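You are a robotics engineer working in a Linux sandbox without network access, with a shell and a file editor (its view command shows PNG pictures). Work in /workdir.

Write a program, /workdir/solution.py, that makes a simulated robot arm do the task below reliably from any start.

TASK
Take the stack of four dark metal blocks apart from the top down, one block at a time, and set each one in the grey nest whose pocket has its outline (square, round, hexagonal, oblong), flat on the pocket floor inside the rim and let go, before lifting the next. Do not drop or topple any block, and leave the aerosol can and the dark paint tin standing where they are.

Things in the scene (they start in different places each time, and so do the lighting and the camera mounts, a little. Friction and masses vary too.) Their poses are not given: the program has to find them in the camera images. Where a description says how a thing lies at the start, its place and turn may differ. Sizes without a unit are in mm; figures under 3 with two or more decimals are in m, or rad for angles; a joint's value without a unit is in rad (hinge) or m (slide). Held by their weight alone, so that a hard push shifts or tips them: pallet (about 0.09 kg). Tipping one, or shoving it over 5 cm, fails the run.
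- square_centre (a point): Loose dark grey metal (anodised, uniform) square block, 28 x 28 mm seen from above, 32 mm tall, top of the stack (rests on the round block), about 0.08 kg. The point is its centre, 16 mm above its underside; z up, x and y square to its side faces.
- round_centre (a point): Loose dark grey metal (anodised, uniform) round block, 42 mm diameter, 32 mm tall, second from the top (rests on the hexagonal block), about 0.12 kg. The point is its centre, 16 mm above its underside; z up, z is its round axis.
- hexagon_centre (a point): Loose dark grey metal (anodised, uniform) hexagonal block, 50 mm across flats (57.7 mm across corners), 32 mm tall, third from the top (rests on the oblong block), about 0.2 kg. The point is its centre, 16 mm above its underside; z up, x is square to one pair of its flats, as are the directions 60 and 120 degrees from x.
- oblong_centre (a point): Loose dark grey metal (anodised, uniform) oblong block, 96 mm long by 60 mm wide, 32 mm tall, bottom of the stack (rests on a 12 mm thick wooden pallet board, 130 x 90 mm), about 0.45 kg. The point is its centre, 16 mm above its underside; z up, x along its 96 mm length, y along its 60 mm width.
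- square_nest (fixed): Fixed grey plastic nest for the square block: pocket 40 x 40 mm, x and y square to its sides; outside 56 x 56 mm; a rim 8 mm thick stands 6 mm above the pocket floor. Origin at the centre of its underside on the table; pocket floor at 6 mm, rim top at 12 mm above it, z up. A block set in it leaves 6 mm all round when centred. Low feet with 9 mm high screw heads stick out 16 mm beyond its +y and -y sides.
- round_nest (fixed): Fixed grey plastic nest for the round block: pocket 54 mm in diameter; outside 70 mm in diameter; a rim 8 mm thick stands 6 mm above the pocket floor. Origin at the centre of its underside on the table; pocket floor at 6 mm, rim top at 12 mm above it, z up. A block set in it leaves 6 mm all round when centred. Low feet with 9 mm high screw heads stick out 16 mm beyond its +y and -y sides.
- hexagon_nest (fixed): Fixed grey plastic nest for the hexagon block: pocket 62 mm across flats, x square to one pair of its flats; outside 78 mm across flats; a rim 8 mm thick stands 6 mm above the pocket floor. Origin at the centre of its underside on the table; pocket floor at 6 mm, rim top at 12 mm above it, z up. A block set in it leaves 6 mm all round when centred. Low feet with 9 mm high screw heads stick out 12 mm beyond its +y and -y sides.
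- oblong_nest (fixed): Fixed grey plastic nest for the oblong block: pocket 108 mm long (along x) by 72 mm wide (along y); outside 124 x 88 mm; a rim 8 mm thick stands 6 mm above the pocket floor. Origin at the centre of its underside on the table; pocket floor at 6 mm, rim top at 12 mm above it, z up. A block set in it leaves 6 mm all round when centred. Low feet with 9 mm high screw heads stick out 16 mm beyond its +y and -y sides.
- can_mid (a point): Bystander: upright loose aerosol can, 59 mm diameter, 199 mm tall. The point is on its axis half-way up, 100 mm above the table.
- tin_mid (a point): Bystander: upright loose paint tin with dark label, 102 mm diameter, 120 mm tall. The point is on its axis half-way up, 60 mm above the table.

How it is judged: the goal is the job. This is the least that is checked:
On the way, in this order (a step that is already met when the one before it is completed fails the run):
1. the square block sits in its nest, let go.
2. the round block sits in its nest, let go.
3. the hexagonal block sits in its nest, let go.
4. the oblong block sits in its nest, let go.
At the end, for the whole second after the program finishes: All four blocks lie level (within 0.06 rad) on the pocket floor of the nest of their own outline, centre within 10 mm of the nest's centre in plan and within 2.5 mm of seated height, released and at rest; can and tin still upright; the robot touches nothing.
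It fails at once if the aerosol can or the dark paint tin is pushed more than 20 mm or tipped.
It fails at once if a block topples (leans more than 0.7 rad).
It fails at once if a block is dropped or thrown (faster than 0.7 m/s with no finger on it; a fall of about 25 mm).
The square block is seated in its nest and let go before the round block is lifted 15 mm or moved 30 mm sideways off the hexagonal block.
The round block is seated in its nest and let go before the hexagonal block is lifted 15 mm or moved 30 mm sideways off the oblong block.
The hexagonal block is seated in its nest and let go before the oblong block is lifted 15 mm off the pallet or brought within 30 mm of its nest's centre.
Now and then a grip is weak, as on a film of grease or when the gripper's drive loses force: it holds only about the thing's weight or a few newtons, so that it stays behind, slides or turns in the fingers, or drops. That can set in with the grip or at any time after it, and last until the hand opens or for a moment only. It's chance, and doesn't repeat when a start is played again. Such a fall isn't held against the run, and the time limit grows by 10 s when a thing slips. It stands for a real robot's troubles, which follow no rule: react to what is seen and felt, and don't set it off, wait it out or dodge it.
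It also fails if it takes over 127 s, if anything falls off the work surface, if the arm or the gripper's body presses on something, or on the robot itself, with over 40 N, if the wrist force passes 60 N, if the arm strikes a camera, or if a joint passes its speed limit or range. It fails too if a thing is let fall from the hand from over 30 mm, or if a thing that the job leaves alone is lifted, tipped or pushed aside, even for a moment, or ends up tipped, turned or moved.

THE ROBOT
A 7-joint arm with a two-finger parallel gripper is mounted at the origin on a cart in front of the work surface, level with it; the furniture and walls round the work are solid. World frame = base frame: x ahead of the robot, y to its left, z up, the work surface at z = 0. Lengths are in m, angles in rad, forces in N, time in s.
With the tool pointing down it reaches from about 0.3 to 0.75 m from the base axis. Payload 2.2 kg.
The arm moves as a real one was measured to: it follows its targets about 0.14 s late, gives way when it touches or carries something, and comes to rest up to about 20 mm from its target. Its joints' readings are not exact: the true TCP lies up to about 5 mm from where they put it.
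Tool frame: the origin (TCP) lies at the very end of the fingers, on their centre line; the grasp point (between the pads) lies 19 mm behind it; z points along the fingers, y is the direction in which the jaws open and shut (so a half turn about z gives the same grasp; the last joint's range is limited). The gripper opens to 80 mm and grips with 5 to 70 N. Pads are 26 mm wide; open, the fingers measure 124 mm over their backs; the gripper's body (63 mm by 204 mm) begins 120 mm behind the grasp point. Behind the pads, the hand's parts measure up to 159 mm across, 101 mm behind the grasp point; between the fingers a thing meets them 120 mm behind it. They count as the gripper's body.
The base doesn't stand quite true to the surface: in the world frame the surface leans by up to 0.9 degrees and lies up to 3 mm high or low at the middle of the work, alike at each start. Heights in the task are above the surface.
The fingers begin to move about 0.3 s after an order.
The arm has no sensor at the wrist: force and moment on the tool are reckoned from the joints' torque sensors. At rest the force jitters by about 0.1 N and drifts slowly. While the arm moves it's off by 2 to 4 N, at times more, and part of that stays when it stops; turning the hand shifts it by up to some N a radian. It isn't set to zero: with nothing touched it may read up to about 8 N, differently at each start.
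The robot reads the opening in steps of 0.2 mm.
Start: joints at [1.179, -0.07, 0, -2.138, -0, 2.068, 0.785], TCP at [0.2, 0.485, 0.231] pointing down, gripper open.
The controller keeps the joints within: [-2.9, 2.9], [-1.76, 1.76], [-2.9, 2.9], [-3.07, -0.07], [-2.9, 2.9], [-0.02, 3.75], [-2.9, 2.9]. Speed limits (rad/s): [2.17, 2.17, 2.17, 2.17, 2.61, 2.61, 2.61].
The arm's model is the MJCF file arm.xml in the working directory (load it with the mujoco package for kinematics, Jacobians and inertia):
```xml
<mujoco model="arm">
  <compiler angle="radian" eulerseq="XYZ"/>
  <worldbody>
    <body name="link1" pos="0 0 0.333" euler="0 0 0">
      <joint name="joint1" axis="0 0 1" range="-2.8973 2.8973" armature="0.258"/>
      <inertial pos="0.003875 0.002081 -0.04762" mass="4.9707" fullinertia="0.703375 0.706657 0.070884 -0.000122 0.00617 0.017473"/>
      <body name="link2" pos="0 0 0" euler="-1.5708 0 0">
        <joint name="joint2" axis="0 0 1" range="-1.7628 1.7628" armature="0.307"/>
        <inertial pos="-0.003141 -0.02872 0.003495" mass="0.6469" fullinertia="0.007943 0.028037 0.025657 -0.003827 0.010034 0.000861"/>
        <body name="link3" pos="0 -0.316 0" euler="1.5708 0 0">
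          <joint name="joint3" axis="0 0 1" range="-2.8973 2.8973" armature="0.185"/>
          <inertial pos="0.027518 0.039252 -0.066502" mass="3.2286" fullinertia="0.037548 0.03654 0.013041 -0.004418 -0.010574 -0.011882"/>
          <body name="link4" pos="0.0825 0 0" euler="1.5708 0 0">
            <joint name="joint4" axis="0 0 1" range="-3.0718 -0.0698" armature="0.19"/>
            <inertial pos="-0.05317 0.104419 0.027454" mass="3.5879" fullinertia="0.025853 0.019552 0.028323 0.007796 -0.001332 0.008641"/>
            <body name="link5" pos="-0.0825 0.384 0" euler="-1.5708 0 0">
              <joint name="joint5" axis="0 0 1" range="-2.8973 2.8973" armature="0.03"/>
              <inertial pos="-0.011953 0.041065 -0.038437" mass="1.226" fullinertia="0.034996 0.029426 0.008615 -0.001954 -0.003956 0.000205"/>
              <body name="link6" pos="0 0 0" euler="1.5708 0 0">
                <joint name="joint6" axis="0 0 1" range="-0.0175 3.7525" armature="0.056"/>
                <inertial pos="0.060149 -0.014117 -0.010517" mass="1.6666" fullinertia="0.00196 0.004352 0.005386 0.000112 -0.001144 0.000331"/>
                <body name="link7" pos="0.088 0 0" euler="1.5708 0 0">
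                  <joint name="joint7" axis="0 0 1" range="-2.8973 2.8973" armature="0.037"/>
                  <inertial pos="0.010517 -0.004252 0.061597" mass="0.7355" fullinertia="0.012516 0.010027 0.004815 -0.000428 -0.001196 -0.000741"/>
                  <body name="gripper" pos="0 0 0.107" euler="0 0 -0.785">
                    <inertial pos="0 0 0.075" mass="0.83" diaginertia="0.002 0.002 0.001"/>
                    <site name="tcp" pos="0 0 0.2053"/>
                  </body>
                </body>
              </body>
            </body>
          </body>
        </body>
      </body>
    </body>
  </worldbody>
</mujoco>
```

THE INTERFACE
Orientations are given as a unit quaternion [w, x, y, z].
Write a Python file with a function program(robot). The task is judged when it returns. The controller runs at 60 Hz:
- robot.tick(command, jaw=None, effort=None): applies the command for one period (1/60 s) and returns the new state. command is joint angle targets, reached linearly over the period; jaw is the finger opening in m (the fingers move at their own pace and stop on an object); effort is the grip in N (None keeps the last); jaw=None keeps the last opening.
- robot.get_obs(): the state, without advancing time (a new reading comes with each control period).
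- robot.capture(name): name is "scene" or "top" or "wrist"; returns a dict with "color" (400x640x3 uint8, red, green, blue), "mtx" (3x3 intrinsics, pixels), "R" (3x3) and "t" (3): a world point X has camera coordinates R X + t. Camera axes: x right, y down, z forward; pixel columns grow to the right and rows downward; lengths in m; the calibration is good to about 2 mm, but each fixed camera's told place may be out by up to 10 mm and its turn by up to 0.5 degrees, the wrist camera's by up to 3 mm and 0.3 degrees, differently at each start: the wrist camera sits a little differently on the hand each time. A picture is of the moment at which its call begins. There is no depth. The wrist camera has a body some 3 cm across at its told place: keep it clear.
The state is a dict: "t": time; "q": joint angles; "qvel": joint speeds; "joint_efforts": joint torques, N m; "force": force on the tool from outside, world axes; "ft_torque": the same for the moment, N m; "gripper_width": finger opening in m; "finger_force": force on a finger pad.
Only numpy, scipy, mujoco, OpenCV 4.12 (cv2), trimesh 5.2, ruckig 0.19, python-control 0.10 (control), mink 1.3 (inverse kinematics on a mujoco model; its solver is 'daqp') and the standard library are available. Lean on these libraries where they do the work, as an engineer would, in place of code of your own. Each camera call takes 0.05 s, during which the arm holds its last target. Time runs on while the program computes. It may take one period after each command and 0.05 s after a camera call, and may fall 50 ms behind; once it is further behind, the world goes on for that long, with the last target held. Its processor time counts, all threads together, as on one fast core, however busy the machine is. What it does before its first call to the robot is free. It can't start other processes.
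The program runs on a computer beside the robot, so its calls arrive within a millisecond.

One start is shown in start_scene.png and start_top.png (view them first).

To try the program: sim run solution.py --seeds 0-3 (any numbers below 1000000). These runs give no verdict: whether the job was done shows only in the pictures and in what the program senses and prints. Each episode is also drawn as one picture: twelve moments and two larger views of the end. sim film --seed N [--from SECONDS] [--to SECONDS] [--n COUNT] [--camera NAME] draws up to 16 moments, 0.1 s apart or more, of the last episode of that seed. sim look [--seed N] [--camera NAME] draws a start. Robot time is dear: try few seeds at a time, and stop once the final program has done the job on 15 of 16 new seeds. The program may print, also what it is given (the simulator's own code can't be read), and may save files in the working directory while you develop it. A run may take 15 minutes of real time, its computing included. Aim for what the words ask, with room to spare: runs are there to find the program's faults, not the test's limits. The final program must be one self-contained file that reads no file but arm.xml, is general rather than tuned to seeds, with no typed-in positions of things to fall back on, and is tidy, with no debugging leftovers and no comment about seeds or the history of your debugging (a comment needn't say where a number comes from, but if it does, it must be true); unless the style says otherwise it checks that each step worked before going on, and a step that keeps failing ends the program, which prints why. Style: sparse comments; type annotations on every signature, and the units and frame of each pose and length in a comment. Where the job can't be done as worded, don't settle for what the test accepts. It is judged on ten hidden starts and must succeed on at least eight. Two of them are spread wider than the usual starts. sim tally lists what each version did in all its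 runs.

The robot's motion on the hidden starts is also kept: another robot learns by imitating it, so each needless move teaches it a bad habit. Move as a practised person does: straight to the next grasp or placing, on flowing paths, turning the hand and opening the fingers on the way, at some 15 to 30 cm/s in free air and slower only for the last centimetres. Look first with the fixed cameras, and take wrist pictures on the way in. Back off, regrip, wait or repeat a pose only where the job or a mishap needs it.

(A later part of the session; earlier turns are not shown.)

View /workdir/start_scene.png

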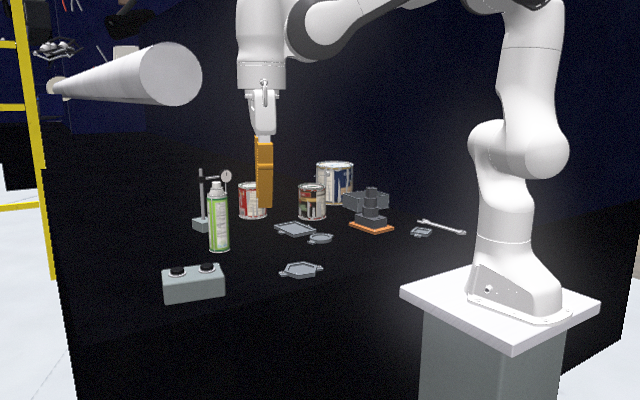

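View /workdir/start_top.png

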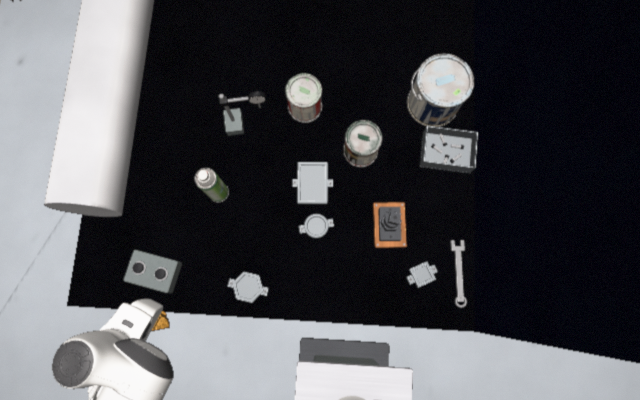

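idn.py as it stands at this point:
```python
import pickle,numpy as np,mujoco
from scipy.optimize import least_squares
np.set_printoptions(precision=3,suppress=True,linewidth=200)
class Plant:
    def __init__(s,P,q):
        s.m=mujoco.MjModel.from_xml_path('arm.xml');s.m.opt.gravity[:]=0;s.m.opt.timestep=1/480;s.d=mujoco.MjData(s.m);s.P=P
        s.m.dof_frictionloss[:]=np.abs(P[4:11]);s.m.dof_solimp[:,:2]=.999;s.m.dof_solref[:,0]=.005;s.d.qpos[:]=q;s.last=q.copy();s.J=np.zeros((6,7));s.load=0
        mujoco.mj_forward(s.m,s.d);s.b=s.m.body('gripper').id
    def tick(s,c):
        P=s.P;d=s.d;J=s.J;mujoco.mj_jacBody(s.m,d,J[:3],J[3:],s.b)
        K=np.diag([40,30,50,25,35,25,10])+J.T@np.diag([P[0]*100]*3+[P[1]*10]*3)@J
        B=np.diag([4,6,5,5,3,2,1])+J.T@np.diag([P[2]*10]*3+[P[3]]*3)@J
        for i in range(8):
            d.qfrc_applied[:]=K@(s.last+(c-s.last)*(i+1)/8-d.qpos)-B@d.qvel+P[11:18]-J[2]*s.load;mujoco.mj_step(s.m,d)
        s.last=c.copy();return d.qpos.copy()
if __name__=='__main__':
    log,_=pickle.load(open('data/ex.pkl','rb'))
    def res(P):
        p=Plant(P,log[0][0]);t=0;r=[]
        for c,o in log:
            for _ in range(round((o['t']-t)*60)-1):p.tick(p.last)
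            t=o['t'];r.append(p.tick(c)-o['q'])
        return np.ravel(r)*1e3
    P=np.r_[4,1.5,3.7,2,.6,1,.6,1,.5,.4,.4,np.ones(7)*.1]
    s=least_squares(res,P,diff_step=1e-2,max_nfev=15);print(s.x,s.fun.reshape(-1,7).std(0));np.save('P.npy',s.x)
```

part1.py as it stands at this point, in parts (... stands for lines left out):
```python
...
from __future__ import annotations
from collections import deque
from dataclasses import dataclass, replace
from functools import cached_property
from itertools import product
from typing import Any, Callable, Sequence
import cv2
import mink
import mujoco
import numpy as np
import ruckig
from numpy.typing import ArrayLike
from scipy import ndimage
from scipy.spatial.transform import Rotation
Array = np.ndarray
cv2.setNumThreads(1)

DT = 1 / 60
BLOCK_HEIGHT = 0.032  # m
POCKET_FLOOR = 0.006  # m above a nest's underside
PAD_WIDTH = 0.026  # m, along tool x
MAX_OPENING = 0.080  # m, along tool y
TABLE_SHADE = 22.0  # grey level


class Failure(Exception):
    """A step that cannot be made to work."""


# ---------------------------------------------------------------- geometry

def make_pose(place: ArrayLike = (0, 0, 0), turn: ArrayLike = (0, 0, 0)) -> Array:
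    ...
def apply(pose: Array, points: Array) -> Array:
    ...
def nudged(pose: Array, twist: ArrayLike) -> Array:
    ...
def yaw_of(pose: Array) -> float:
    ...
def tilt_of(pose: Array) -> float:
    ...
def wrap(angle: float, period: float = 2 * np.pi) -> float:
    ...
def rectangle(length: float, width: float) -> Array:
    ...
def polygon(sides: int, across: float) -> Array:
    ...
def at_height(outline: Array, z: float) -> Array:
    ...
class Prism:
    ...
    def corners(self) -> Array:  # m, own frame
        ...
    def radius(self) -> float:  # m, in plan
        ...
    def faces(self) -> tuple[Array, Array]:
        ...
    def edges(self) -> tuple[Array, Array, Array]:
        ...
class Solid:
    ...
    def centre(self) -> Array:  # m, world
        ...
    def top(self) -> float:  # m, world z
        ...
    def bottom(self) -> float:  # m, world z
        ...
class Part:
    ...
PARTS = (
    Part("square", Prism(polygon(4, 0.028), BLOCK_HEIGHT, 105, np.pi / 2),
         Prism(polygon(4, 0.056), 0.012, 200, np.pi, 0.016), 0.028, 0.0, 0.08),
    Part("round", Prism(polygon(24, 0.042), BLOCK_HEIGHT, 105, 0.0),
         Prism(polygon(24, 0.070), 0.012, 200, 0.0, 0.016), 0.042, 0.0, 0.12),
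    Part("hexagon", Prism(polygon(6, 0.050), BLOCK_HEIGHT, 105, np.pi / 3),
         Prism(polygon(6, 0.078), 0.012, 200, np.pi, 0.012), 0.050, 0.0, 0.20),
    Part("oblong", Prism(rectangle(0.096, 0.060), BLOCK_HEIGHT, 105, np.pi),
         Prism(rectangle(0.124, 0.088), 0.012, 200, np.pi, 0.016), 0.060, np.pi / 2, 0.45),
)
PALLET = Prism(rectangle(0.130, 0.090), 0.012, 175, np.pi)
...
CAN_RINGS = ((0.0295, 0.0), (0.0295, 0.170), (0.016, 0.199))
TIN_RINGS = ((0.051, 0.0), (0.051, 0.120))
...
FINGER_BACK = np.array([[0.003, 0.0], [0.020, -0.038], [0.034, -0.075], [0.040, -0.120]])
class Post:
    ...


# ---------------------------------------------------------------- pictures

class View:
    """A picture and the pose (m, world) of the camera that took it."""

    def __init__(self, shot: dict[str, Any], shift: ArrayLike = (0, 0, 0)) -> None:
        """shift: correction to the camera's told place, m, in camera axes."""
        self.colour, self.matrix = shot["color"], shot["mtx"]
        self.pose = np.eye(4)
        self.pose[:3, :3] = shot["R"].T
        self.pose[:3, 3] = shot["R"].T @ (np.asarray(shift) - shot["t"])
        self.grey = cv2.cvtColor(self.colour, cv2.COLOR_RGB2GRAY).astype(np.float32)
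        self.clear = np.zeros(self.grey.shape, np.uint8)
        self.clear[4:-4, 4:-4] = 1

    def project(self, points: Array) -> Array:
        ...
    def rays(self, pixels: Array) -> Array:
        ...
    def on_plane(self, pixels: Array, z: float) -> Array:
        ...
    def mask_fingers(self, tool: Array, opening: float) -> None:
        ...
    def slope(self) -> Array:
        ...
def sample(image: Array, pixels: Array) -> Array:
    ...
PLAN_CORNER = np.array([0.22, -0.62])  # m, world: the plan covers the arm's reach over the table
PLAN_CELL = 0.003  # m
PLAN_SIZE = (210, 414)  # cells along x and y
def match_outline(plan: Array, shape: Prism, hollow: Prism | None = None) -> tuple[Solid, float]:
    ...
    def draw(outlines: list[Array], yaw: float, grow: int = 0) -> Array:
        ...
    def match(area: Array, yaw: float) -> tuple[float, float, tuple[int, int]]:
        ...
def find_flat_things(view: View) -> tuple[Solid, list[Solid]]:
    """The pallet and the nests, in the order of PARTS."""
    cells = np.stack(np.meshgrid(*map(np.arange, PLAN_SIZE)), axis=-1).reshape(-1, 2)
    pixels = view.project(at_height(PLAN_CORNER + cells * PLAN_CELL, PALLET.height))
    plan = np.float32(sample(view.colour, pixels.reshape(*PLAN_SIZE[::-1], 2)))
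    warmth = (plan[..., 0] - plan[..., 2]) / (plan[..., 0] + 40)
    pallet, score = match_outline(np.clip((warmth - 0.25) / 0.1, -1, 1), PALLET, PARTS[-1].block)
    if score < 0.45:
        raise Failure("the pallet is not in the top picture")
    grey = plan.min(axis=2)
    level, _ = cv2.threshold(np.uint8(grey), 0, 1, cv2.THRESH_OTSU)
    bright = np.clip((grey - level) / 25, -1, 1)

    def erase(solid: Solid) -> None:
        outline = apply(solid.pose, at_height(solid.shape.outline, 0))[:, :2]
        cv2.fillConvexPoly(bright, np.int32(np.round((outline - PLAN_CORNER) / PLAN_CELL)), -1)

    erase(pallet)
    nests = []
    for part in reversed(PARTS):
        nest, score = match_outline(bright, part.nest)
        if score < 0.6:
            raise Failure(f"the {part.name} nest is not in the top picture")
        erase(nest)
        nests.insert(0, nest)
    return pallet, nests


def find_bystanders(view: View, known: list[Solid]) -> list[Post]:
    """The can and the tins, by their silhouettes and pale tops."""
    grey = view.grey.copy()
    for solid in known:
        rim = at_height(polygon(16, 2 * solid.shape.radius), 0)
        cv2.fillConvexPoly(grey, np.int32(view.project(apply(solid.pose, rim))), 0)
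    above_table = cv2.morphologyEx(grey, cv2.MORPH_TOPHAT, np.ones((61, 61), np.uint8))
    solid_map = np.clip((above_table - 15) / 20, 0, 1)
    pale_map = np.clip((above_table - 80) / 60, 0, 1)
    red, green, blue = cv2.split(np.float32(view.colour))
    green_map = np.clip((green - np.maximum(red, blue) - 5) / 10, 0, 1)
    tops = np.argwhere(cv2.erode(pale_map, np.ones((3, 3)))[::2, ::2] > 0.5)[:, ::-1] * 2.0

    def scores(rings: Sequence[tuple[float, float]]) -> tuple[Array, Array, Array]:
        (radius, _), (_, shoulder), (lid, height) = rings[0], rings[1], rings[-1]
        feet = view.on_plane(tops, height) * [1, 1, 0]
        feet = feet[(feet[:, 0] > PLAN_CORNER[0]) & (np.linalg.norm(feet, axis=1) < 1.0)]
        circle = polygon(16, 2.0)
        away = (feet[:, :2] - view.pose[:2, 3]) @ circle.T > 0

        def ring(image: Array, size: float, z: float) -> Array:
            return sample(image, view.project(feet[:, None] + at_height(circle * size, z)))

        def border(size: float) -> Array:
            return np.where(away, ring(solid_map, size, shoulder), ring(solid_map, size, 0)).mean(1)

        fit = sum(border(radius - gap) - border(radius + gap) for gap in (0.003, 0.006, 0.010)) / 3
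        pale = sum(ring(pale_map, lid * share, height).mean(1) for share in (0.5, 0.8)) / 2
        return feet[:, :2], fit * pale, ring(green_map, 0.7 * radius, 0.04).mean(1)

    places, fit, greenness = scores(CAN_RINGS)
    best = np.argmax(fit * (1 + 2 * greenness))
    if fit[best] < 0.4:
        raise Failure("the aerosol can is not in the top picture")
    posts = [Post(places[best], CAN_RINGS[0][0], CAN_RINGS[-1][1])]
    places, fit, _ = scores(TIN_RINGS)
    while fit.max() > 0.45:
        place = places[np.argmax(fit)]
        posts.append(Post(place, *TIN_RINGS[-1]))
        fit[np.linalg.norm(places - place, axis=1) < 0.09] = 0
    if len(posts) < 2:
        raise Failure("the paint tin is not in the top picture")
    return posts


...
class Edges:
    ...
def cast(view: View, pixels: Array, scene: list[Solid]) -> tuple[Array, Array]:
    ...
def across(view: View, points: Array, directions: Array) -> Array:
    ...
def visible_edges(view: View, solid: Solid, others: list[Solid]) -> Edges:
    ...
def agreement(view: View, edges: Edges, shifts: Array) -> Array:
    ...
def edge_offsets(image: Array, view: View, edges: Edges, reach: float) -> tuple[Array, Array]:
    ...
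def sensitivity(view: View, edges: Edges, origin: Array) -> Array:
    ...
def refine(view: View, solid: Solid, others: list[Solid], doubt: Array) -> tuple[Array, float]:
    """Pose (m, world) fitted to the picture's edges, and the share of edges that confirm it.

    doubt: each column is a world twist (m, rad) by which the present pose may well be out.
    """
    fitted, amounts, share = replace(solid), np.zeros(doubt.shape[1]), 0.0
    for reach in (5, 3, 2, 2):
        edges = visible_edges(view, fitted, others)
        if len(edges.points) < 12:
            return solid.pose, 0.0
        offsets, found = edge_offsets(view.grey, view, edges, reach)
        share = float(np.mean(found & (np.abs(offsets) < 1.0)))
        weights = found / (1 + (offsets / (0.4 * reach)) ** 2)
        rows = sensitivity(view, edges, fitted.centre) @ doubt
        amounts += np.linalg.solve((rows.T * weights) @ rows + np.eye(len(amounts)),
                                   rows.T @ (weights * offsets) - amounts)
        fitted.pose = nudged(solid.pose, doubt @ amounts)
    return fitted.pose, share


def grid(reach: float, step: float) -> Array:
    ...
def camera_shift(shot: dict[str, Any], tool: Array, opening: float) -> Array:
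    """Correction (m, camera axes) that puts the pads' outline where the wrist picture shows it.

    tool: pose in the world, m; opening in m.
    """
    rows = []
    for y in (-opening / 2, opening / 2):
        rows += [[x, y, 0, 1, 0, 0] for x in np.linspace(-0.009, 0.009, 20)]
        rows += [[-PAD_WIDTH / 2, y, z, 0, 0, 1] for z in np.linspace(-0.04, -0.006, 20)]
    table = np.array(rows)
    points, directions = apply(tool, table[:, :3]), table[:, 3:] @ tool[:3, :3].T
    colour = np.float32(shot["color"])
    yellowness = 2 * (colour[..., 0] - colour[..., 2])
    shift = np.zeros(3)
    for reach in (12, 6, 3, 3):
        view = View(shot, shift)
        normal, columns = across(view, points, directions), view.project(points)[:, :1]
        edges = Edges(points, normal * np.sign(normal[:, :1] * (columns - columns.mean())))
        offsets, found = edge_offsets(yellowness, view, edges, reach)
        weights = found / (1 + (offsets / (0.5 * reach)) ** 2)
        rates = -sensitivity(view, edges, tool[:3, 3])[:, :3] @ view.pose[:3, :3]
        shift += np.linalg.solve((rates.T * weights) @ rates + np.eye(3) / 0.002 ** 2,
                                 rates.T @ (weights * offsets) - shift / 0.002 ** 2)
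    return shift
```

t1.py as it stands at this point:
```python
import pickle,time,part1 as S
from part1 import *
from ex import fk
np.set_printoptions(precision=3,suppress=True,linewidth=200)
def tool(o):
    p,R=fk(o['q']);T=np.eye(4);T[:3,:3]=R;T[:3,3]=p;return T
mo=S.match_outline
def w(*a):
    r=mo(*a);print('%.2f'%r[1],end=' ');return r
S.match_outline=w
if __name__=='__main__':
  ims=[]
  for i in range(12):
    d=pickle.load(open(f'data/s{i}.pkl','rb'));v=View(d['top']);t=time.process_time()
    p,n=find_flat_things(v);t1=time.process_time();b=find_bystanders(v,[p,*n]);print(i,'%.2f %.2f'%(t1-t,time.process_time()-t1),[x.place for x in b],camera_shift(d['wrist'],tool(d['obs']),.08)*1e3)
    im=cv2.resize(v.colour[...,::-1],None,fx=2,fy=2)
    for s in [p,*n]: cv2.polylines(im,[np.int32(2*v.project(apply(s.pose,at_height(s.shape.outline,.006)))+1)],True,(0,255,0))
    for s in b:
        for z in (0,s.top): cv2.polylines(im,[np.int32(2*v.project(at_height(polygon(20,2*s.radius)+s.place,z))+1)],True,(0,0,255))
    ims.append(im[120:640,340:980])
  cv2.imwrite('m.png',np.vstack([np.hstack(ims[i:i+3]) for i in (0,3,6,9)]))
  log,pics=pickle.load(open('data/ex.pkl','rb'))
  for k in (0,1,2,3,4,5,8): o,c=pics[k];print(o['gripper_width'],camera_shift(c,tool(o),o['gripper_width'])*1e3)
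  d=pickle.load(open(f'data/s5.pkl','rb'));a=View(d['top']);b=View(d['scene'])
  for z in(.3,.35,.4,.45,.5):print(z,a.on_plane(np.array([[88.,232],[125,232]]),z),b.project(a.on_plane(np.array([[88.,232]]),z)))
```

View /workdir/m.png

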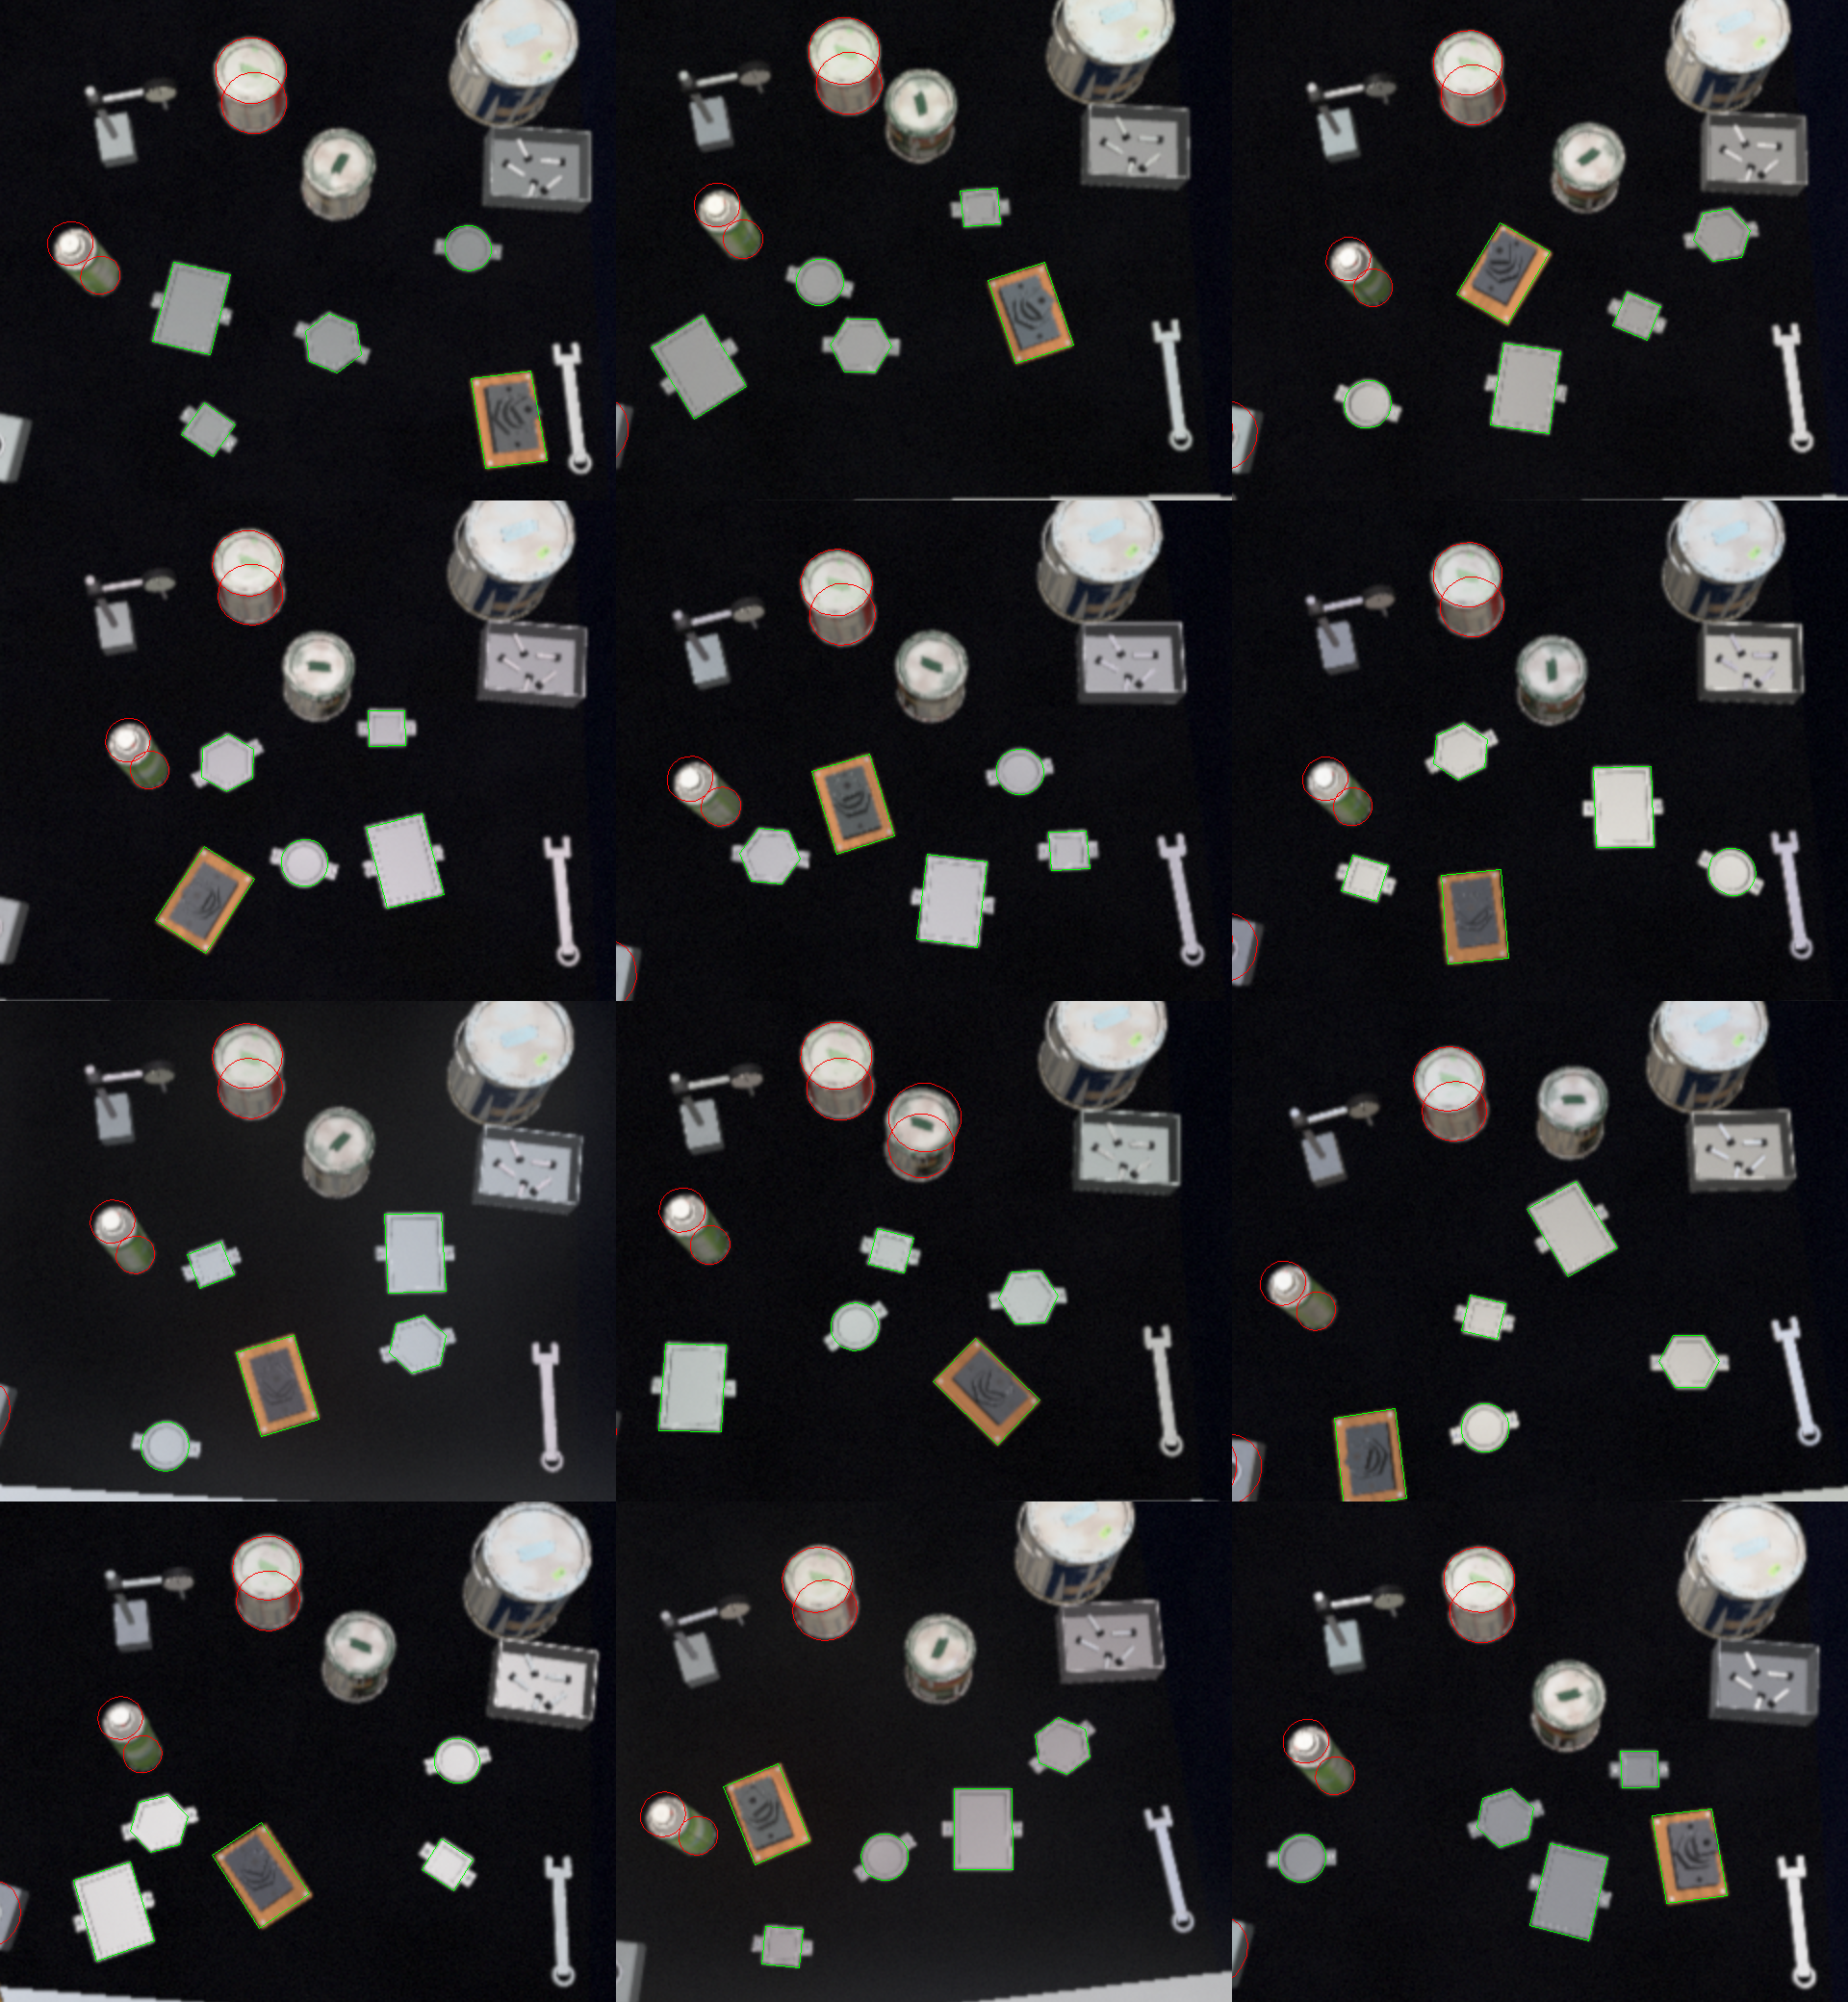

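```bash
cd /workdir; python - <<'E'
s=open('part1.py').read()
s=s.replace("""    pale_map = np.clip((above_table - 80) / 60, 0, 1)
""","""    pale_map = cv2.morphologyEx(np.clip((above_table - 80) / 60, 0, 1), cv2.MORPH_CLOSE,
                                np.ones((9, 9), np.uint8))
""").replace("score < 0.45","score < 0.3")
open('part1.py','w').write(s)
E
python t1.py | head -12; cat > t2.py <<'E'
from t1 import *
from scipy.optimize import least_squares
log,pics=pickle.load(open('data/ex.pkl','rb'));d=pickle.load(open(f'data/s5.pkl','rb'))
p,n=find_flat_things(View(d['top']));objs=[p,*n];print()
for g in (1,2.2):
  obs=[]
  for k in (0,1,2,3,4,5,6,8):
    o,c=pics[k];v=View(c);v.mask_fingers(tool(o),o['gripper_width']);v.slope;v.grey=255*(v.grey/255)**g
    st=[Solid(Prism(P.block.outline*1.15,.032,105,0),nudged(p.pose,[0,0,.022+.032*i,0,0,0])) for i,P in enumerate(PARTS[::-1])]
    for j,s in enumerate(objs):
        e=visible_edges(v,s,st)
        if len(e.points)<.5*len(s.shape.edges[0]):continue
        G=grid(.025,.002);a=agreement(v,e,G);s2=Solid(s.shape,nudged(s.pose,[*G[a.argmax()],0,0,0]))
        s2.pose,sh=refine(v,s2,st,np.diag([.01,.01,.01,0,0,.1*bool(s.shape.period)]));s.pose=s2.pose
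        print(g,k,j,len(e.points),'%.2f %.2f'%(a.max(),sh),s2.centre*1e3,'%.3f'%yaw_of(s2.pose))
        e=visible_edges(v,s2,st);off,f=edge_offsets(v.grey,v,e,2)
        obs.append((k,j,apply(np.linalg.inv(s2.pose),e.points)[f],(v.project(e.points)+off[:,None]*e.rising)[f],e.rising[f]))
  def res(x):
    r=[]
    for k,j,P,u,nr in obs:
        v=View(pics[k][1]);T=v.pose@make_pose(x[:3]*1e-3,x[3:6]*1e-3);w=x[11+4*j:15+4*j]*1e-3
        X=apply(np.linalg.inv(T)@nudged(objs[j].pose,[*w[:3],x[9]*1e-3,x[10]*1e-3,w[3]]),P);X=X[:,:2]/X[:,2:];X=X*(1+x[6]*1e-3+x[7]*1e-3*(X**2).sum(1,keepdims=True))
        r.append(((X*v.matrix[0,0]+v.matrix[:2,2]-u)*nr).sum(1)+x[8])
    return np.r_[np.concatenate(r),x*.02]
  s=least_squares(res,np.zeros(31),loss='soft_l1',f_scale=.5);print('mount',s.x[:6],'f,k1,bias',s.x[6:9],'lean',s.x[9:11],s.fun.std(),[round(o.centre[2]*1e3+s.x[13+4*j],1) for j,o in enumerate(objs)])
print(pics[5][1]['color'][150,205:225,1],pics[5][1]['color'][150,350:368,1])
E
python t2.py
```

```text
0.61 1.00 0.98 0.98 1.00 0 0.08 0.04 [array([0.627, 0.418]), array([0.764, 0.059]), array([0.905, 0.185]), array([0.378, 0.569])] [-0.569 -2.713  4.695]
0.72 1.00 1.02 0.99 0.99 1 0.08 0.04 [array([0.644, 0.364]), array([0.891, 0.202]), array([0.814, 0.093]), array([0.363, 0.578])] [ 2.299 -2.306  4.366]
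0.55 1.01 0.98 1.00 1.01 2 0.08 0.04 [array([0.597, 0.351]), array([0.911, 0.193]), array([0.762, 0.015]), array([0.378, 0.573])] [-0.257 -2.48   3.757]
0.78 0.98 0.99 0.98 0.97 3 0.08 0.05 [array([0.608, 0.331]), array([0.897, 0.185]), array([0.74 , 0.075]), array([0.364, 0.561])] [ 0.213 -0.957  5.77 ]
0.83 1.00 1.01 1.01 1.00 4 0.08 0.05 [array([0.598, 0.391]), array([0.753, 0.064]), array([0.891, 0.192]), array([0.364, 0.571])] [0.155 0.316 2.472]
0.74 0.98 0.97 0.98 0.99 5 0.08 0.05 [array([0.578, 0.376]), array([0.749, 0.065]), array([0.898, 0.184]), array([0.372, 0.563])] [-0.502  1.821  4.278]
0.85 1.00 0.99 0.99 0.97 6 0.08 0.04 [array([0.615, 0.35 ]), array([0.777, 0.05 ]), array([0.9  , 0.193]), array([0.362, 0.564])] [-0.677 -1.461  6.609]
0.66 0.99 1.01 0.99 0.99 7 0.07 0.04 [array([0.647, 0.387]), array([0.798, 0.072]), array([0.897, 0.193]), array([0.367, 0.564])] [ 0.895 -1.101  5.45 ]
0.75 0.98 0.97 1.00 0.97 8 0.08 0.04 [array([0.595, 0.421]), array([0.901, 0.185]), array([0.853, 0.007]), array([0.37 , 0.562])] [ 1.202 -1.4    4.978]
0.68 1.00 0.97 0.97 0.98 9 0.08 0.05 [array([0.638, 0.367]), array([0.908, 0.193]), array([0.797, 0.043]), array([0.377, 0.568]), array([ 0.772, -0.256])] [-1.037 -0.82   4.785]
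0.64 1.01 1.01 1.01 1.00 10 0.08 0.04 [array([0.555, 0.424]), array([0.766, 0.028]), array([0.895, 0.195])] [ 2.232 -2.279  2.677]
0.61 0.99 1.00 1.00 1.00 11 0.08 0.05 [array([0.616, 0.404]), array([0.885, 0.189]), array([0.711, 0.053]), array([0.354, 0.566])] [-0.893 -2.668  2.952]
0.74 0.98 0.97 0.98 0.99 
1 0 0 64 0.73 1.00 [401.462 201.196   5.086] 0.079
1 0 1 52 0.72 1.00 [462.846 360.885   6.751] -0.316
1 1 0 72 0.75 1.00 [403.737 199.551   6.813] 0.078
1 1 1 67 0.73 1.00 [465.377 358.428   8.158] -0.318
1 1 4 39 0.71 1.00 [562.271 -31.636   7.072] -0.006
1 2 0 71 0.76 1.00 [403.581 199.068   5.377] 0.077
1 2 1 67 0.74 1.00 [465.4   358.741   5.426] -0.319
1 3 0 49 0.74 1.00 [402.905 201.037   5.046] 0.078
1 3 3 49 0.65 1.00 [658.076 214.011   3.18 ] 0.414
1 3 4 52 0.75 1.00 [560.651 -29.742   6.968] -0.002
1 4 2 49 0.69 0.96 [ 457.978 -191.629    3.759] -0.524
1 4 4 60 0.78 1.00 [564.809 -34.004   6.324] -0.006
1 5 4 57 0.78 1.00 [564.38  -34.574   4.923] -0.008
1 6 2 72 0.73 1.00 [ 457.171 -192.645    3.546] -0.524
1 6 4 48 0.77 1.00 [564.401 -34.585   4.962] -0.007
1 8 2 71 0.74 1.00 [ 456.541 -193.111    3.072] -0.524
1 8 4 64 0.79 1.00 [563.972 -35.312   4.919] -0.007
mount [ -3.047   5.989 -15.07    1.619   7.979  -3.76 ] f,k1,bias [-0.983  1.673 -0.387] lean [-8.846 -0.527] 0.25765043303223584 [np.float64(19.0), np.float64(17.3), np.float64(19.1), np.float64(18.1), np.float64(20.1)]
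2.2 0 0 64 0.75 1.00 [401.505 199.596   1.461] 0.079
2.2 0 1 51 0.73 1.00 [463.916 360.744  -0.351] -0.317
2.2 1 0 72 0.74 1.00 [402.73  199.848   1.541] 0.078
2.2 1 1 67 0.72 1.00 [464.632 362.098  -0.396] -0.318
2.2 1 4 39 0.73 1.00 [562.822 -34.032   2.037] -0.005
2.2 2 0 71 0.76 1.00 [402.929 199.297   1.605] 0.077
2.2 2 1 67 0.74 1.00 [465.092 361.794  -0.623] -0.319
2.2 3 0 49 0.74 1.00 [402.599 200.411   2.029] 0.078
2.2 3 3 45 0.72 1.00 [660.497 213.467  -0.882] 0.415
2.2 3 4 52 0.75 1.00 [562.44  -33.521   2.401] -0.002
2.2 4 2 52 0.69 0.96 [ 455.278 -193.705   -1.288] -0.524
2.2 4 4 61 0.78 1.00 [564.235 -33.853   3.249] -0.007
2.2 5 4 57 0.77 1.00 [563.941 -34.521   3.372] -0.007
2.2 6 2 72 0.72 1.00 [ 454.861 -194.422    0.511] -0.524
2.2 6 4 48 0.76 1.00 [563.935 -34.462   2.871] -0.007
2.2 8 2 71 0.73 1.00 [ 454.821 -194.155    0.515] -0.524
2.2 8 4 64 0.78 1.00 [563.588 -34.921   3.189] -0.007
mount [ -3.011   6.581 -16.992   1.744   7.906  -3.467] f,k1,bias [-1.818  2.759  0.158] lean [-9.185  1.138] 0.2579799983529754 [np.float64(21.0), np.float64(19.2), np.float64(20.8), np.float64(19.9), np.float64(22.0)]
[ 22  21  22  18  16  38 100 169 212 221 221 222 224 225 226 228 230 230 222 183] [236 236 236 236 236 236 237 235 209 141  72  27  20  21  22  24  22  23]
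```

```bash
cd /workdir; python - <<'E'
s=open('part1.py').read()
s=s.replace("""TABLE_SHADE = 22.0  # grey level
""","""TABLE_SHADE = 22.0  # grey level
LINEAR = np.float32(255 * (np.arange(256) / 255) ** 1.9)  # edges blur evenly on this scale
""")
s=s.replace("""        self.grey = cv2.cvtColor(self.colour, cv2.COLOR_RGB2GRAY).astype(np.float32)
""","""        grey = cv2.cvtColor(self.colour, cv2.COLOR_RGB2GRAY)
        self.grey, self.light = np.float32(grey), cv2.LUT(grey, LINEAR)
""").replace("edge_offsets(view.grey","edge_offsets(view.light").replace("(at > 2)","(at > 0.8)")
s=s.replace("""colour = np.float32(shot["color"])""","""colour = LINEAR[shot["color"]]""")
open('part1.py','w').write(s)
E
python t1.py | sed 's/\[array.*\] \[/[/' | head -19; python - <<'E'
import pickle
log,pics=pickle.load(open('/workdir/data/ex.pkl','rb'));d=pickle.load(open('/workdir/data/s5.pkl','rb'))
for c in (d['wrist'],pics[1][1]):
    print(c['color'][240,208:223].T);print(c['color'][240,364:379].T)
E
```

```text
0.61 1.00 0.98 0.98 1.00 0 0.08 0.05 [-0.499 -2.905  3.579]
0.72 1.00 1.02 0.99 0.99 1 0.08 0.04 [ 2.393 -2.359  3.129]
0.55 1.01 0.98 1.00 1.01 2 0.08 0.04 [-0.165 -2.533  2.439]
0.78 0.98 0.99 0.98 0.97 3 0.08 0.05 [ 0.289 -1.101  4.629]
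0.83 1.00 1.01 1.01 1.00 4 0.08 0.05 [0.231 0.15  1.471]
0.74 0.98 0.97 0.98 0.99 5 0.08 0.04 [-0.428  1.609  2.953]
0.85 1.00 0.99 0.99 0.97 6 0.08 0.04 [-0.599 -1.652  5.474]
0.66 0.99 1.01 0.99 0.99 7 0.08 0.05 [ 1.001 -1.222  4.125]
0.75 0.98 0.97 1.00 0.97 8 0.09 0.05 [ 1.324 -1.447  3.683]
0.68 1.00 0.97 0.97 0.98 9 0.08 0.05 [-0.968 -0.973  4.032]
0.64 1.01 1.01 1.01 1.00 10 0.08 0.05 [ 2.311 -2.324  1.495]
0.61 0.99 1.00 1.00 1.00 11 0.08 0.05 [-0.797 -2.857  1.764]
0.080475 [-0.072  1.143  0.548]
0.080475 [-0.186  1.276 -0.532]
0.080475 [-0.208  1.021 -0.537]
0.04995 [-0.203  0.752 -1.284]
0.027934999999999998 [-2.628  5.212 15.224]
0.05994 [-0.229  0.899 -0.361]
0.07992 [-0.237  0.849 -0.16 ]
[[ 90  90  89  90  89  88  90 132 194 224 225 225 225 225 225]
 [ 68  68  68  69  67  66  72 130 205 232 233 233 232 233 233]
 [ 36  36  36  36  34  32  53 134 220 241 240 240 239 240 240]]
[[225 225 224 224 225 227 220 175 116  92  93  94  94  93  94]
 [233 232 232 232 233 235 229 182 109  71  69  71  71  71  71]
 [240 239 239 239 240 242 239 193 107  45  34  38  39  36  38]]
[[108 110 109 108 109 108 108 103  80  47  23  19  19  20  17]
 [ 82  84  84  82  82  82  82  78  61  37  22  19  21  22  17]
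 [ 40  43  43  40  42  41  42  41  36  28  26  26  27  28  26]]
[[24 25 24 23 22 34 58 80 91 91 93 91 92 91 91]
 [26 26 27 23 21 31 46 62 69 70 71 70 70 70 69]
 [31 31 30 28 29 31 32 34 37 36 38 36 38 35 36]]
```

```bash
cd /workdir; python - <<'E'
s=open('part1.py').read()
a=s.index("    shift = np.zeros(3)\n")
s=s[:a]+'''    shift = np.zeros(3)
    for reach in (12, 6, 3, 3):
        view = View(shot, shift)
        normal, columns = across(view, points, directions), view.project(points)[:, :1]
        edges = Edges(points, normal * np.sign(normal[:, :1] * (columns - columns.mean())))
        offsets, found = edge_offsets(yellowness, view, edges, reach)
        weights = found / (1 + (offsets / (0.5 * reach)) ** 2)
        rates = -sensitivity(view, edges, tool[:3, 3])[:, :3] @ view.pose[:3, :2]
        shift[:2] += np.linalg.lstsq(rates * weights[:, None], offsets * weights)[0]
    return shift if np.linalg.norm(shift) < 0.007 else np.zeros(3)
'''
s=s.replace('''    def __init__(self, shot: dict[str, Any], shift: ArrayLike = (0, 0, 0)) -> None:
        """shift: correction to the camera's told place, m, in camera axes."""''','''    def __init__(self, shot: dict[str, Any], shift: ArrayLike = (0, 0, 0),
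                 blue: bool = False) -> None:
        """shift: correction to the told place, m, camera axes. In blue the fingers are dark."""''')
s=s.replace("grey = cv2.cvtColor(self.colour, cv2.COLOR_RGB2GRAY)\n","grey = self.colour[..., 2] if blue else cv2.cvtColor(self.colour, cv2.COLOR_RGB2GRAY)\n")
open('part1.py','w').write(s)
E
cat > part2.py <<'E'


# ---------------------------------------------------------------- paths
# A stance is the TCP's x, y, z (m, world) and the hand's yaw, lean and roll (rad, about z, y, x in
# turn, all zero when it points straight down with tool x ahead).

POINT_DOWN = np.diag([1.0, -1.0, -1.0, 1.0])
CRUISE = 0.28  # m/s
CREEP = 0.035  # m/s
ACCELERATION = 0.9  # m/s^2
TURN_RATE = 1.7  # rad/s


def pose_of(stance: Array) -> Array:
    """Tool pose (m, world) at a stance."""
    pose = make_pose(stance[:3])
    pose[:3, :3] = Rotation.from_euler("ZYX", stance[3:]).as_matrix()
    return pose @ POINT_DOWN


def stance_of(tool: Array, near_yaw: float) -> Array:
    """Stance at a tool pose (m, world), its yaw within half a turn of near_yaw."""
    yaw, lean, roll = Rotation.from_matrix((tool @ POINT_DOWN)[:3, :3]).as_euler("ZYX")
    return np.array([*tool[:3, 3], near_yaw + wrap(yaw - near_yaw), lean, roll])


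def raised(stance: Array, height: float) -> Array:
    """The stance moved up by a height (m, world z)."""
    return stance + [0, 0, height, 0, 0, 0]


def hand_points(opening: float, camera: Array) -> Array:
    """Points (m, tool frame) round the fingers, the body and the camera (m, tool frame)."""
    points = [[x, side * (opening / 2 + np.interp(-z, -FINGER_BACK[:, 1], FINGER_BACK[:, 0])), z]
              for x, side, z in product((-0.014, 0.014), (-1, 1), np.linspace(-0.12, 0, 7))]
    points += product((-0.032, 0, 0.032), np.linspace(-0.102, 0.102, 11), (-0.139, -0.17, -0.2))
    points += list(camera + list(product((-0.018, 0.018), repeat=3)))
    return np.array(points)


def clearance(points: Array, posts: list[Post]) -> float:
    """Least distance (m) from the points (m, world) to the posts."""
    gaps = [np.maximum(np.linalg.norm(points[:, :2] - post.place, axis=1) - post.radius,
                       points[:, 2] - post.top).min() for post in posts]
    return float(min(gaps))


def arch(start: Array, end: Array, body: Array, posts: list[Post], level_start: bool) -> Array:
    """Stances along the lowest smooth arch that takes the body (m, tool frame) over the posts."""
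    u = np.linspace(0, 1, 50)
    weights = np.array([(1 - u) ** 3, 3 * u * (1 - u) ** 2, 3 * u ** 2 * (1 - u), u ** 3])
    share = weights[2] + weights[3]
    path = start + share[:, None] * (end - start)
    turns = Rotation.from_euler("ZYX", path[:, 3:]).as_matrix() @ POINT_DOWN[:3, :3]
    x, y, z = np.moveaxis(turns @ body.T, 1, 0)
    lowest = np.zeros(len(u))
    for post in posts:
        gap = np.hypot(x + path[:, :1] - post.place[0], y + path[:, 1:2] - post.place[1])
        needed = np.where(gap < post.radius + 0.02, post.top + 0.02 - z, 0)
        lowest = np.maximum(lowest, needed.max(axis=1))
    sweep = np.linalg.norm((end - start)[:2]) + 0.1 * np.linalg.norm((end - start)[3:])
    # The ends were checked when they were chosen; the margin is built up away from them.
    lowest = np.minimum.reduce([lowest, start[2] + 1.5 * sweep * share,
                                end[2] + 1.5 * sweep * (1 - share)])
    bend = min(0.045, 0.25 * sweep)
    rises = np.arange(0, 0.26, 0.015)
    lifts = np.array(list(product(rises + (0 if level_start else bend), rises + bend)))
    heights = path[:, 2] + lifts @ weights[1:3]
    cost = heights.mean(axis=1) + 20 * np.maximum(lowest - heights, 0).max(axis=1)
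    path[:, 2] = heights[cost.argmin()]
    return path


def timed(path: Array, creep: float = 0.0) -> Array:
    """One stance per period along the path, from rest to rest, creeping the last stretch (m)."""
    def lengths(stances: Array) -> Array:
        steps = np.diff(stances, axis=0)
        wrist = steps[:, 3] - np.diff(np.arctan2(stances[:, 1], stances[:, 0]))
        turn = np.hypot(wrist, 2 * np.linalg.norm(steps[:, 4:], axis=1)) * CRUISE / TURN_RATE
        return np.r_[0, np.cumsum((np.linalg.norm(steps[:, :3], axis=1) ** 4 + turn ** 4) ** 0.25)]

    def resample(at: Array, known: Array, stances: Array) -> Array:
        return np.stack([np.interp(at, known, column) for column in stances.T], axis=1)

    known = lengths(path)
    along, step = np.linspace(0, max(known[-1], 1e-4), 200, retstep=True)
    speed = np.minimum(0.07 + 5 * along, CREEP + 4 * np.maximum(along[::-1] - creep, 0))
    speed = np.minimum(speed, np.sqrt(2 * ACCELERATION * np.minimum(along, along[::-1])))
    speed = np.minimum(speed, CRUISE)
    times = np.r_[0, np.cumsum(2 * step / (speed[1:] + speed[:-1]))]
    ticks = np.arange(-4 * DT, times[-1] + 5 * DT, DT)
    stances = resample(np.interp(ticks, times, along), known, path)
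    return ndimage.uniform_filter1d(stances, 9, axis=0, mode="nearest")


# ---------------------------------------------------------------- arm

class Arm:
    """Plays paths of stances, blending changes of plan and trimming the arm's give."""

    LAG = 0.14  # s
    GAIN = 1.0
    TRIM_RATE = 4.0  # 1/s

    def __init__(self, robot: Any) -> None:
        self.model = mujoco.MjModel.from_xml_path("arm.xml")
        self.data = mujoco.MjData(self.model)
        self.planned = mink.Configuration(self.model)
        self.reach = mink.FrameTask("tcp", "site", position_cost=1.0, orientation_cost=0.5)
        self.elbow_up = mink.PostureTask(self.model, cost=[0, 0, 0.02, 0, 0, 0, 0], gain=0.1)
        self.elbow_up.set_target(np.zeros(7))
        self.limits = [mink.ConfigurationLimit(self.model, min_distance_from_limits=0.06)]
        self.blender = ruckig.Ruckig(6, DT)
        self.blend, self.blended = ruckig.InputParameter(6), ruckig.OutputParameter(6)
        self.blend.max_velocity = [0.15] * 3 + [0.9, 0.6, 0.6]
        self.blend.max_acceleration = [0.9] * 3 + [5.0, 3.0, 3.0]
        self.blend.max_jerk = [10.0] * 3 + [40.0] * 3
        self.blend.synchronization = ruckig.Synchronization.No

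        self.robot, self.state = robot, robot.get_obs()
        self.planned.update(self.state["q"])
        self.stance, self.velocity = stance_of(self.tool, self.state["q"][0]), np.zeros(6)
        self.path, self.index = self.stance[None], 0
        self.time = self.state["t"]
        self.history = deque([self.planned.q] * round(self.LAG / DT), round(self.LAG / DT))
        self.trim, self.trimming = np.zeros(7), True
        self.jaw, self.effort = MAX_OPENING, 40.0

    def tool_at(self, joints: Array) -> Array:
        """Tool pose (m, world) at the joint angles."""
        self.data.qpos[:] = joints
        mujoco.mj_kinematics(self.model, self.data)
        pose = make_pose(self.data.site("tcp").xpos)
        pose[:3, :3] = self.data.site("tcp").xmat.reshape(3, 3)
        return pose

    @property
    def tool(self) -> Array:  # m, world
        return self.tool_at(self.state["q"])

    @property
    def opening(self) -> float:  # m
        return self.state["gripper_width"]

    @property
    def error(self) -> Array:  # m, world: the TCP's distance from where it should be by now
        return self.tool[:3, 3] - self.tool_at(self.history[0])[:3, 3]

    @property
    def way_left(self) -> float:  # m along the path
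        return float(np.linalg.norm(np.diff(self.path[self.index:, :3], axis=0), axis=1).sum())

    @property
    def time_left(self) -> float:
        return (len(self.path) - 1 - self.index) * DT

    def follow(self, path: Array) -> None:
        self.path, self.index = path, 0
        speed = (path[min(1, len(path) - 1)] - path[0]) / DT
        self.blend.current_position = list(self.stance - path[0])
        self.blend.current_velocity = list(self.velocity - speed)

    def aim(self, goal: Array) -> None:
        """Ease the rest of the path over to a new final stance."""
        shift = goal - self.path[-1]
        self.path = self.path + shift
        self.blend.current_position = list(self.blend.current_position - shift)

    def step(self, lead: float = 0.0) -> None:
        """One control period. lead: periods by which the command runs ahead."""
        self.state = self.robot.get_obs()
        periods = int(np.clip(round((self.state["t"] - self.time) / DT), 1, 5))
        self.time = self.state["t"]
        for _ in range(periods):
            error = self.history[0] - self.state["q"]
            self.index = min(self.index + 1, len(self.path) - 1)
            self.blender.update(self.blend, self.blended)
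            self.blended.pass_to_input(self.blend)
            stance = self.path[self.index] + self.blended.new_position
            self.stance, self.velocity = stance, (stance - self.stance) / DT
            self.reach.set_target(mink.SE3.from_matrix(pose_of(stance)))
            rates = mink.solve_ik(self.planned, [self.reach, self.elbow_up], DT, "daqp",
                                  damping=1e-4, limits=self.limits)
            rates /= max(1.0, np.abs(rates / ([1.6] * 4 + [2.0] * 3)).max())
            self.planned.integrate_inplace(rates, DT)
            self.history.append(self.planned.q)
        if self.trimming:
            self.trim = np.clip(self.trim + self.TRIM_RATE * DT * error, -0.05, 0.05)
        command = self.planned.q + lead * DT * rates + self.trim
        command += np.clip(self.GAIN * error, -0.04, 0.04)
        self.state = self.robot.tick(command, jaw=self.jaw, effort=self.effort)

    def run_until(self, done: Callable[[], bool], timeout: float = 15.0) -> bool:
        deadline = self.time + timeout
        while not done():
            if self.time > deadline:
                return False
            self.step()
        return True

    def finish(self) -> None:
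        self.run_until(lambda: self.time_left == 0)
        self.run_until(lambda: np.abs(self.state["qvel"]).max() < 0.03, 0.5)

    def snap(self) -> tuple[dict[str, Any], Array]:
        """A wrist picture and the tool pose (m, world) at that moment."""
        self.step(lead=1.5)  # makes up for the target being held during the camera call
        return self.robot.capture("wrist"), self.tool
E
cat > t3.py <<'E'
import numpy as np,time
open('tmp12.py','w').write(open('part1.py').read()+open('part2.py').read())
from tmp12 import *
from idn import Plant
np.set_printoptions(precision=1,suppress=True,linewidth=200)
class R:
    def __init__(s):
        P=np.load('P.npy');P[8]=.5;s.p=Plant(P,np.array([1.179,-.07,0,-2.138,0,2.068,.785]));s.t=0
    def get_obs(s):return dict(t=s.t,q=s.p.d.qpos.copy(),qvel=s.p.d.qvel.copy(),gripper_width=.08)
    def tick(s,c,**k):s.p.tick(c);s.t+=DT;return s.get_obs()
for lag,g,ki in [(.14,0,0),(.14,1,4),(.15,1,4),(.14,2,4),(.15,2,6),(.15,2,10),(.15,3,10),(.17,2,6)]:
    Arm.LAG,Arm.GAIN,Arm.TRIM_RATE=lag,g,ki;r=R();a=Arm(r);out=[];t=time.process_time()
    for goal,load in [([.5,.2,.12,.3],0),([.7,-.1,.02,0],1),([.5,.2,.09,0],0),([.35,.3,.02,1],2),([.5,.2,.02,0],0),([.5,-.1,.02,.5],4.5)]:
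        goal=np.r_[goal,0,0];r.p.load=load
        a.follow(timed(np.vstack([a.stance,arch(raised(a.stance,.02),raised(goal,.03),hand_points(.05,np.array([.08,0,-.186])),[],False),goal])));E=[];F=[]
        while a.time_left>0:
            a.step();E.append(a.error)
            if a.way_left<.015:F.append(a.error)
        for _ in range(12):a.step()
        out.append([np.abs(E).max()*1e3,np.abs(F)[:,:2].max()*1e3,np.linalg.norm(a.error)*1e3,np.abs(stance_of(a.tool,0)-goal)[3:].max()*1e3])
    print(lag,g,ki,np.mean(out,0),np.max(out,0),r.t,(time.process_time()-t)/r.t/60*1e3)
E
python t3.py
```

```text
0.14 0 0 [22.1  9.1 10.6 19.3] [30.7 12.5 19.1 27. ] 13.250000000000238 0.34218800628930196
0.14 1 4 [12.6  6.7  4.3  8.5] [15.3  7.6  5.3 12.5] 13.250000000000238 0.33813192955974236
0.15 1 4 [11.5  5.5  4.1  6.5] [13.2  6.8  6.2  8.3] 13.250000000000238 0.32597498113206963
0.14 2 4 [11.3  6.3  1.7  5.9] [13.9  7.   3.   8. ] 13.250000000000238 0.34273141383647165
0.15 2 6 [9.7 5.3 1.3 4.9] [11.2  6.8  1.9  7.9] 13.250000000000238 0.3491572289308115
0.15 2 10 [9.9 6.1 1.4 5.5] [12.5  8.3  2.1 11.7] 13.250000000000238 0.3385889849056546
0.15 3 10 [9.4 4.3 0.7 3.8] [11.6  5.3  1.3  5.8] 13.250000000000238 0.3447922201257801
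0.17 2 6 [8.6 4.6 1.4 3.9] [9.8 5.6 2.1 5.9] 13.250000000000238 0.33708419245282384
```

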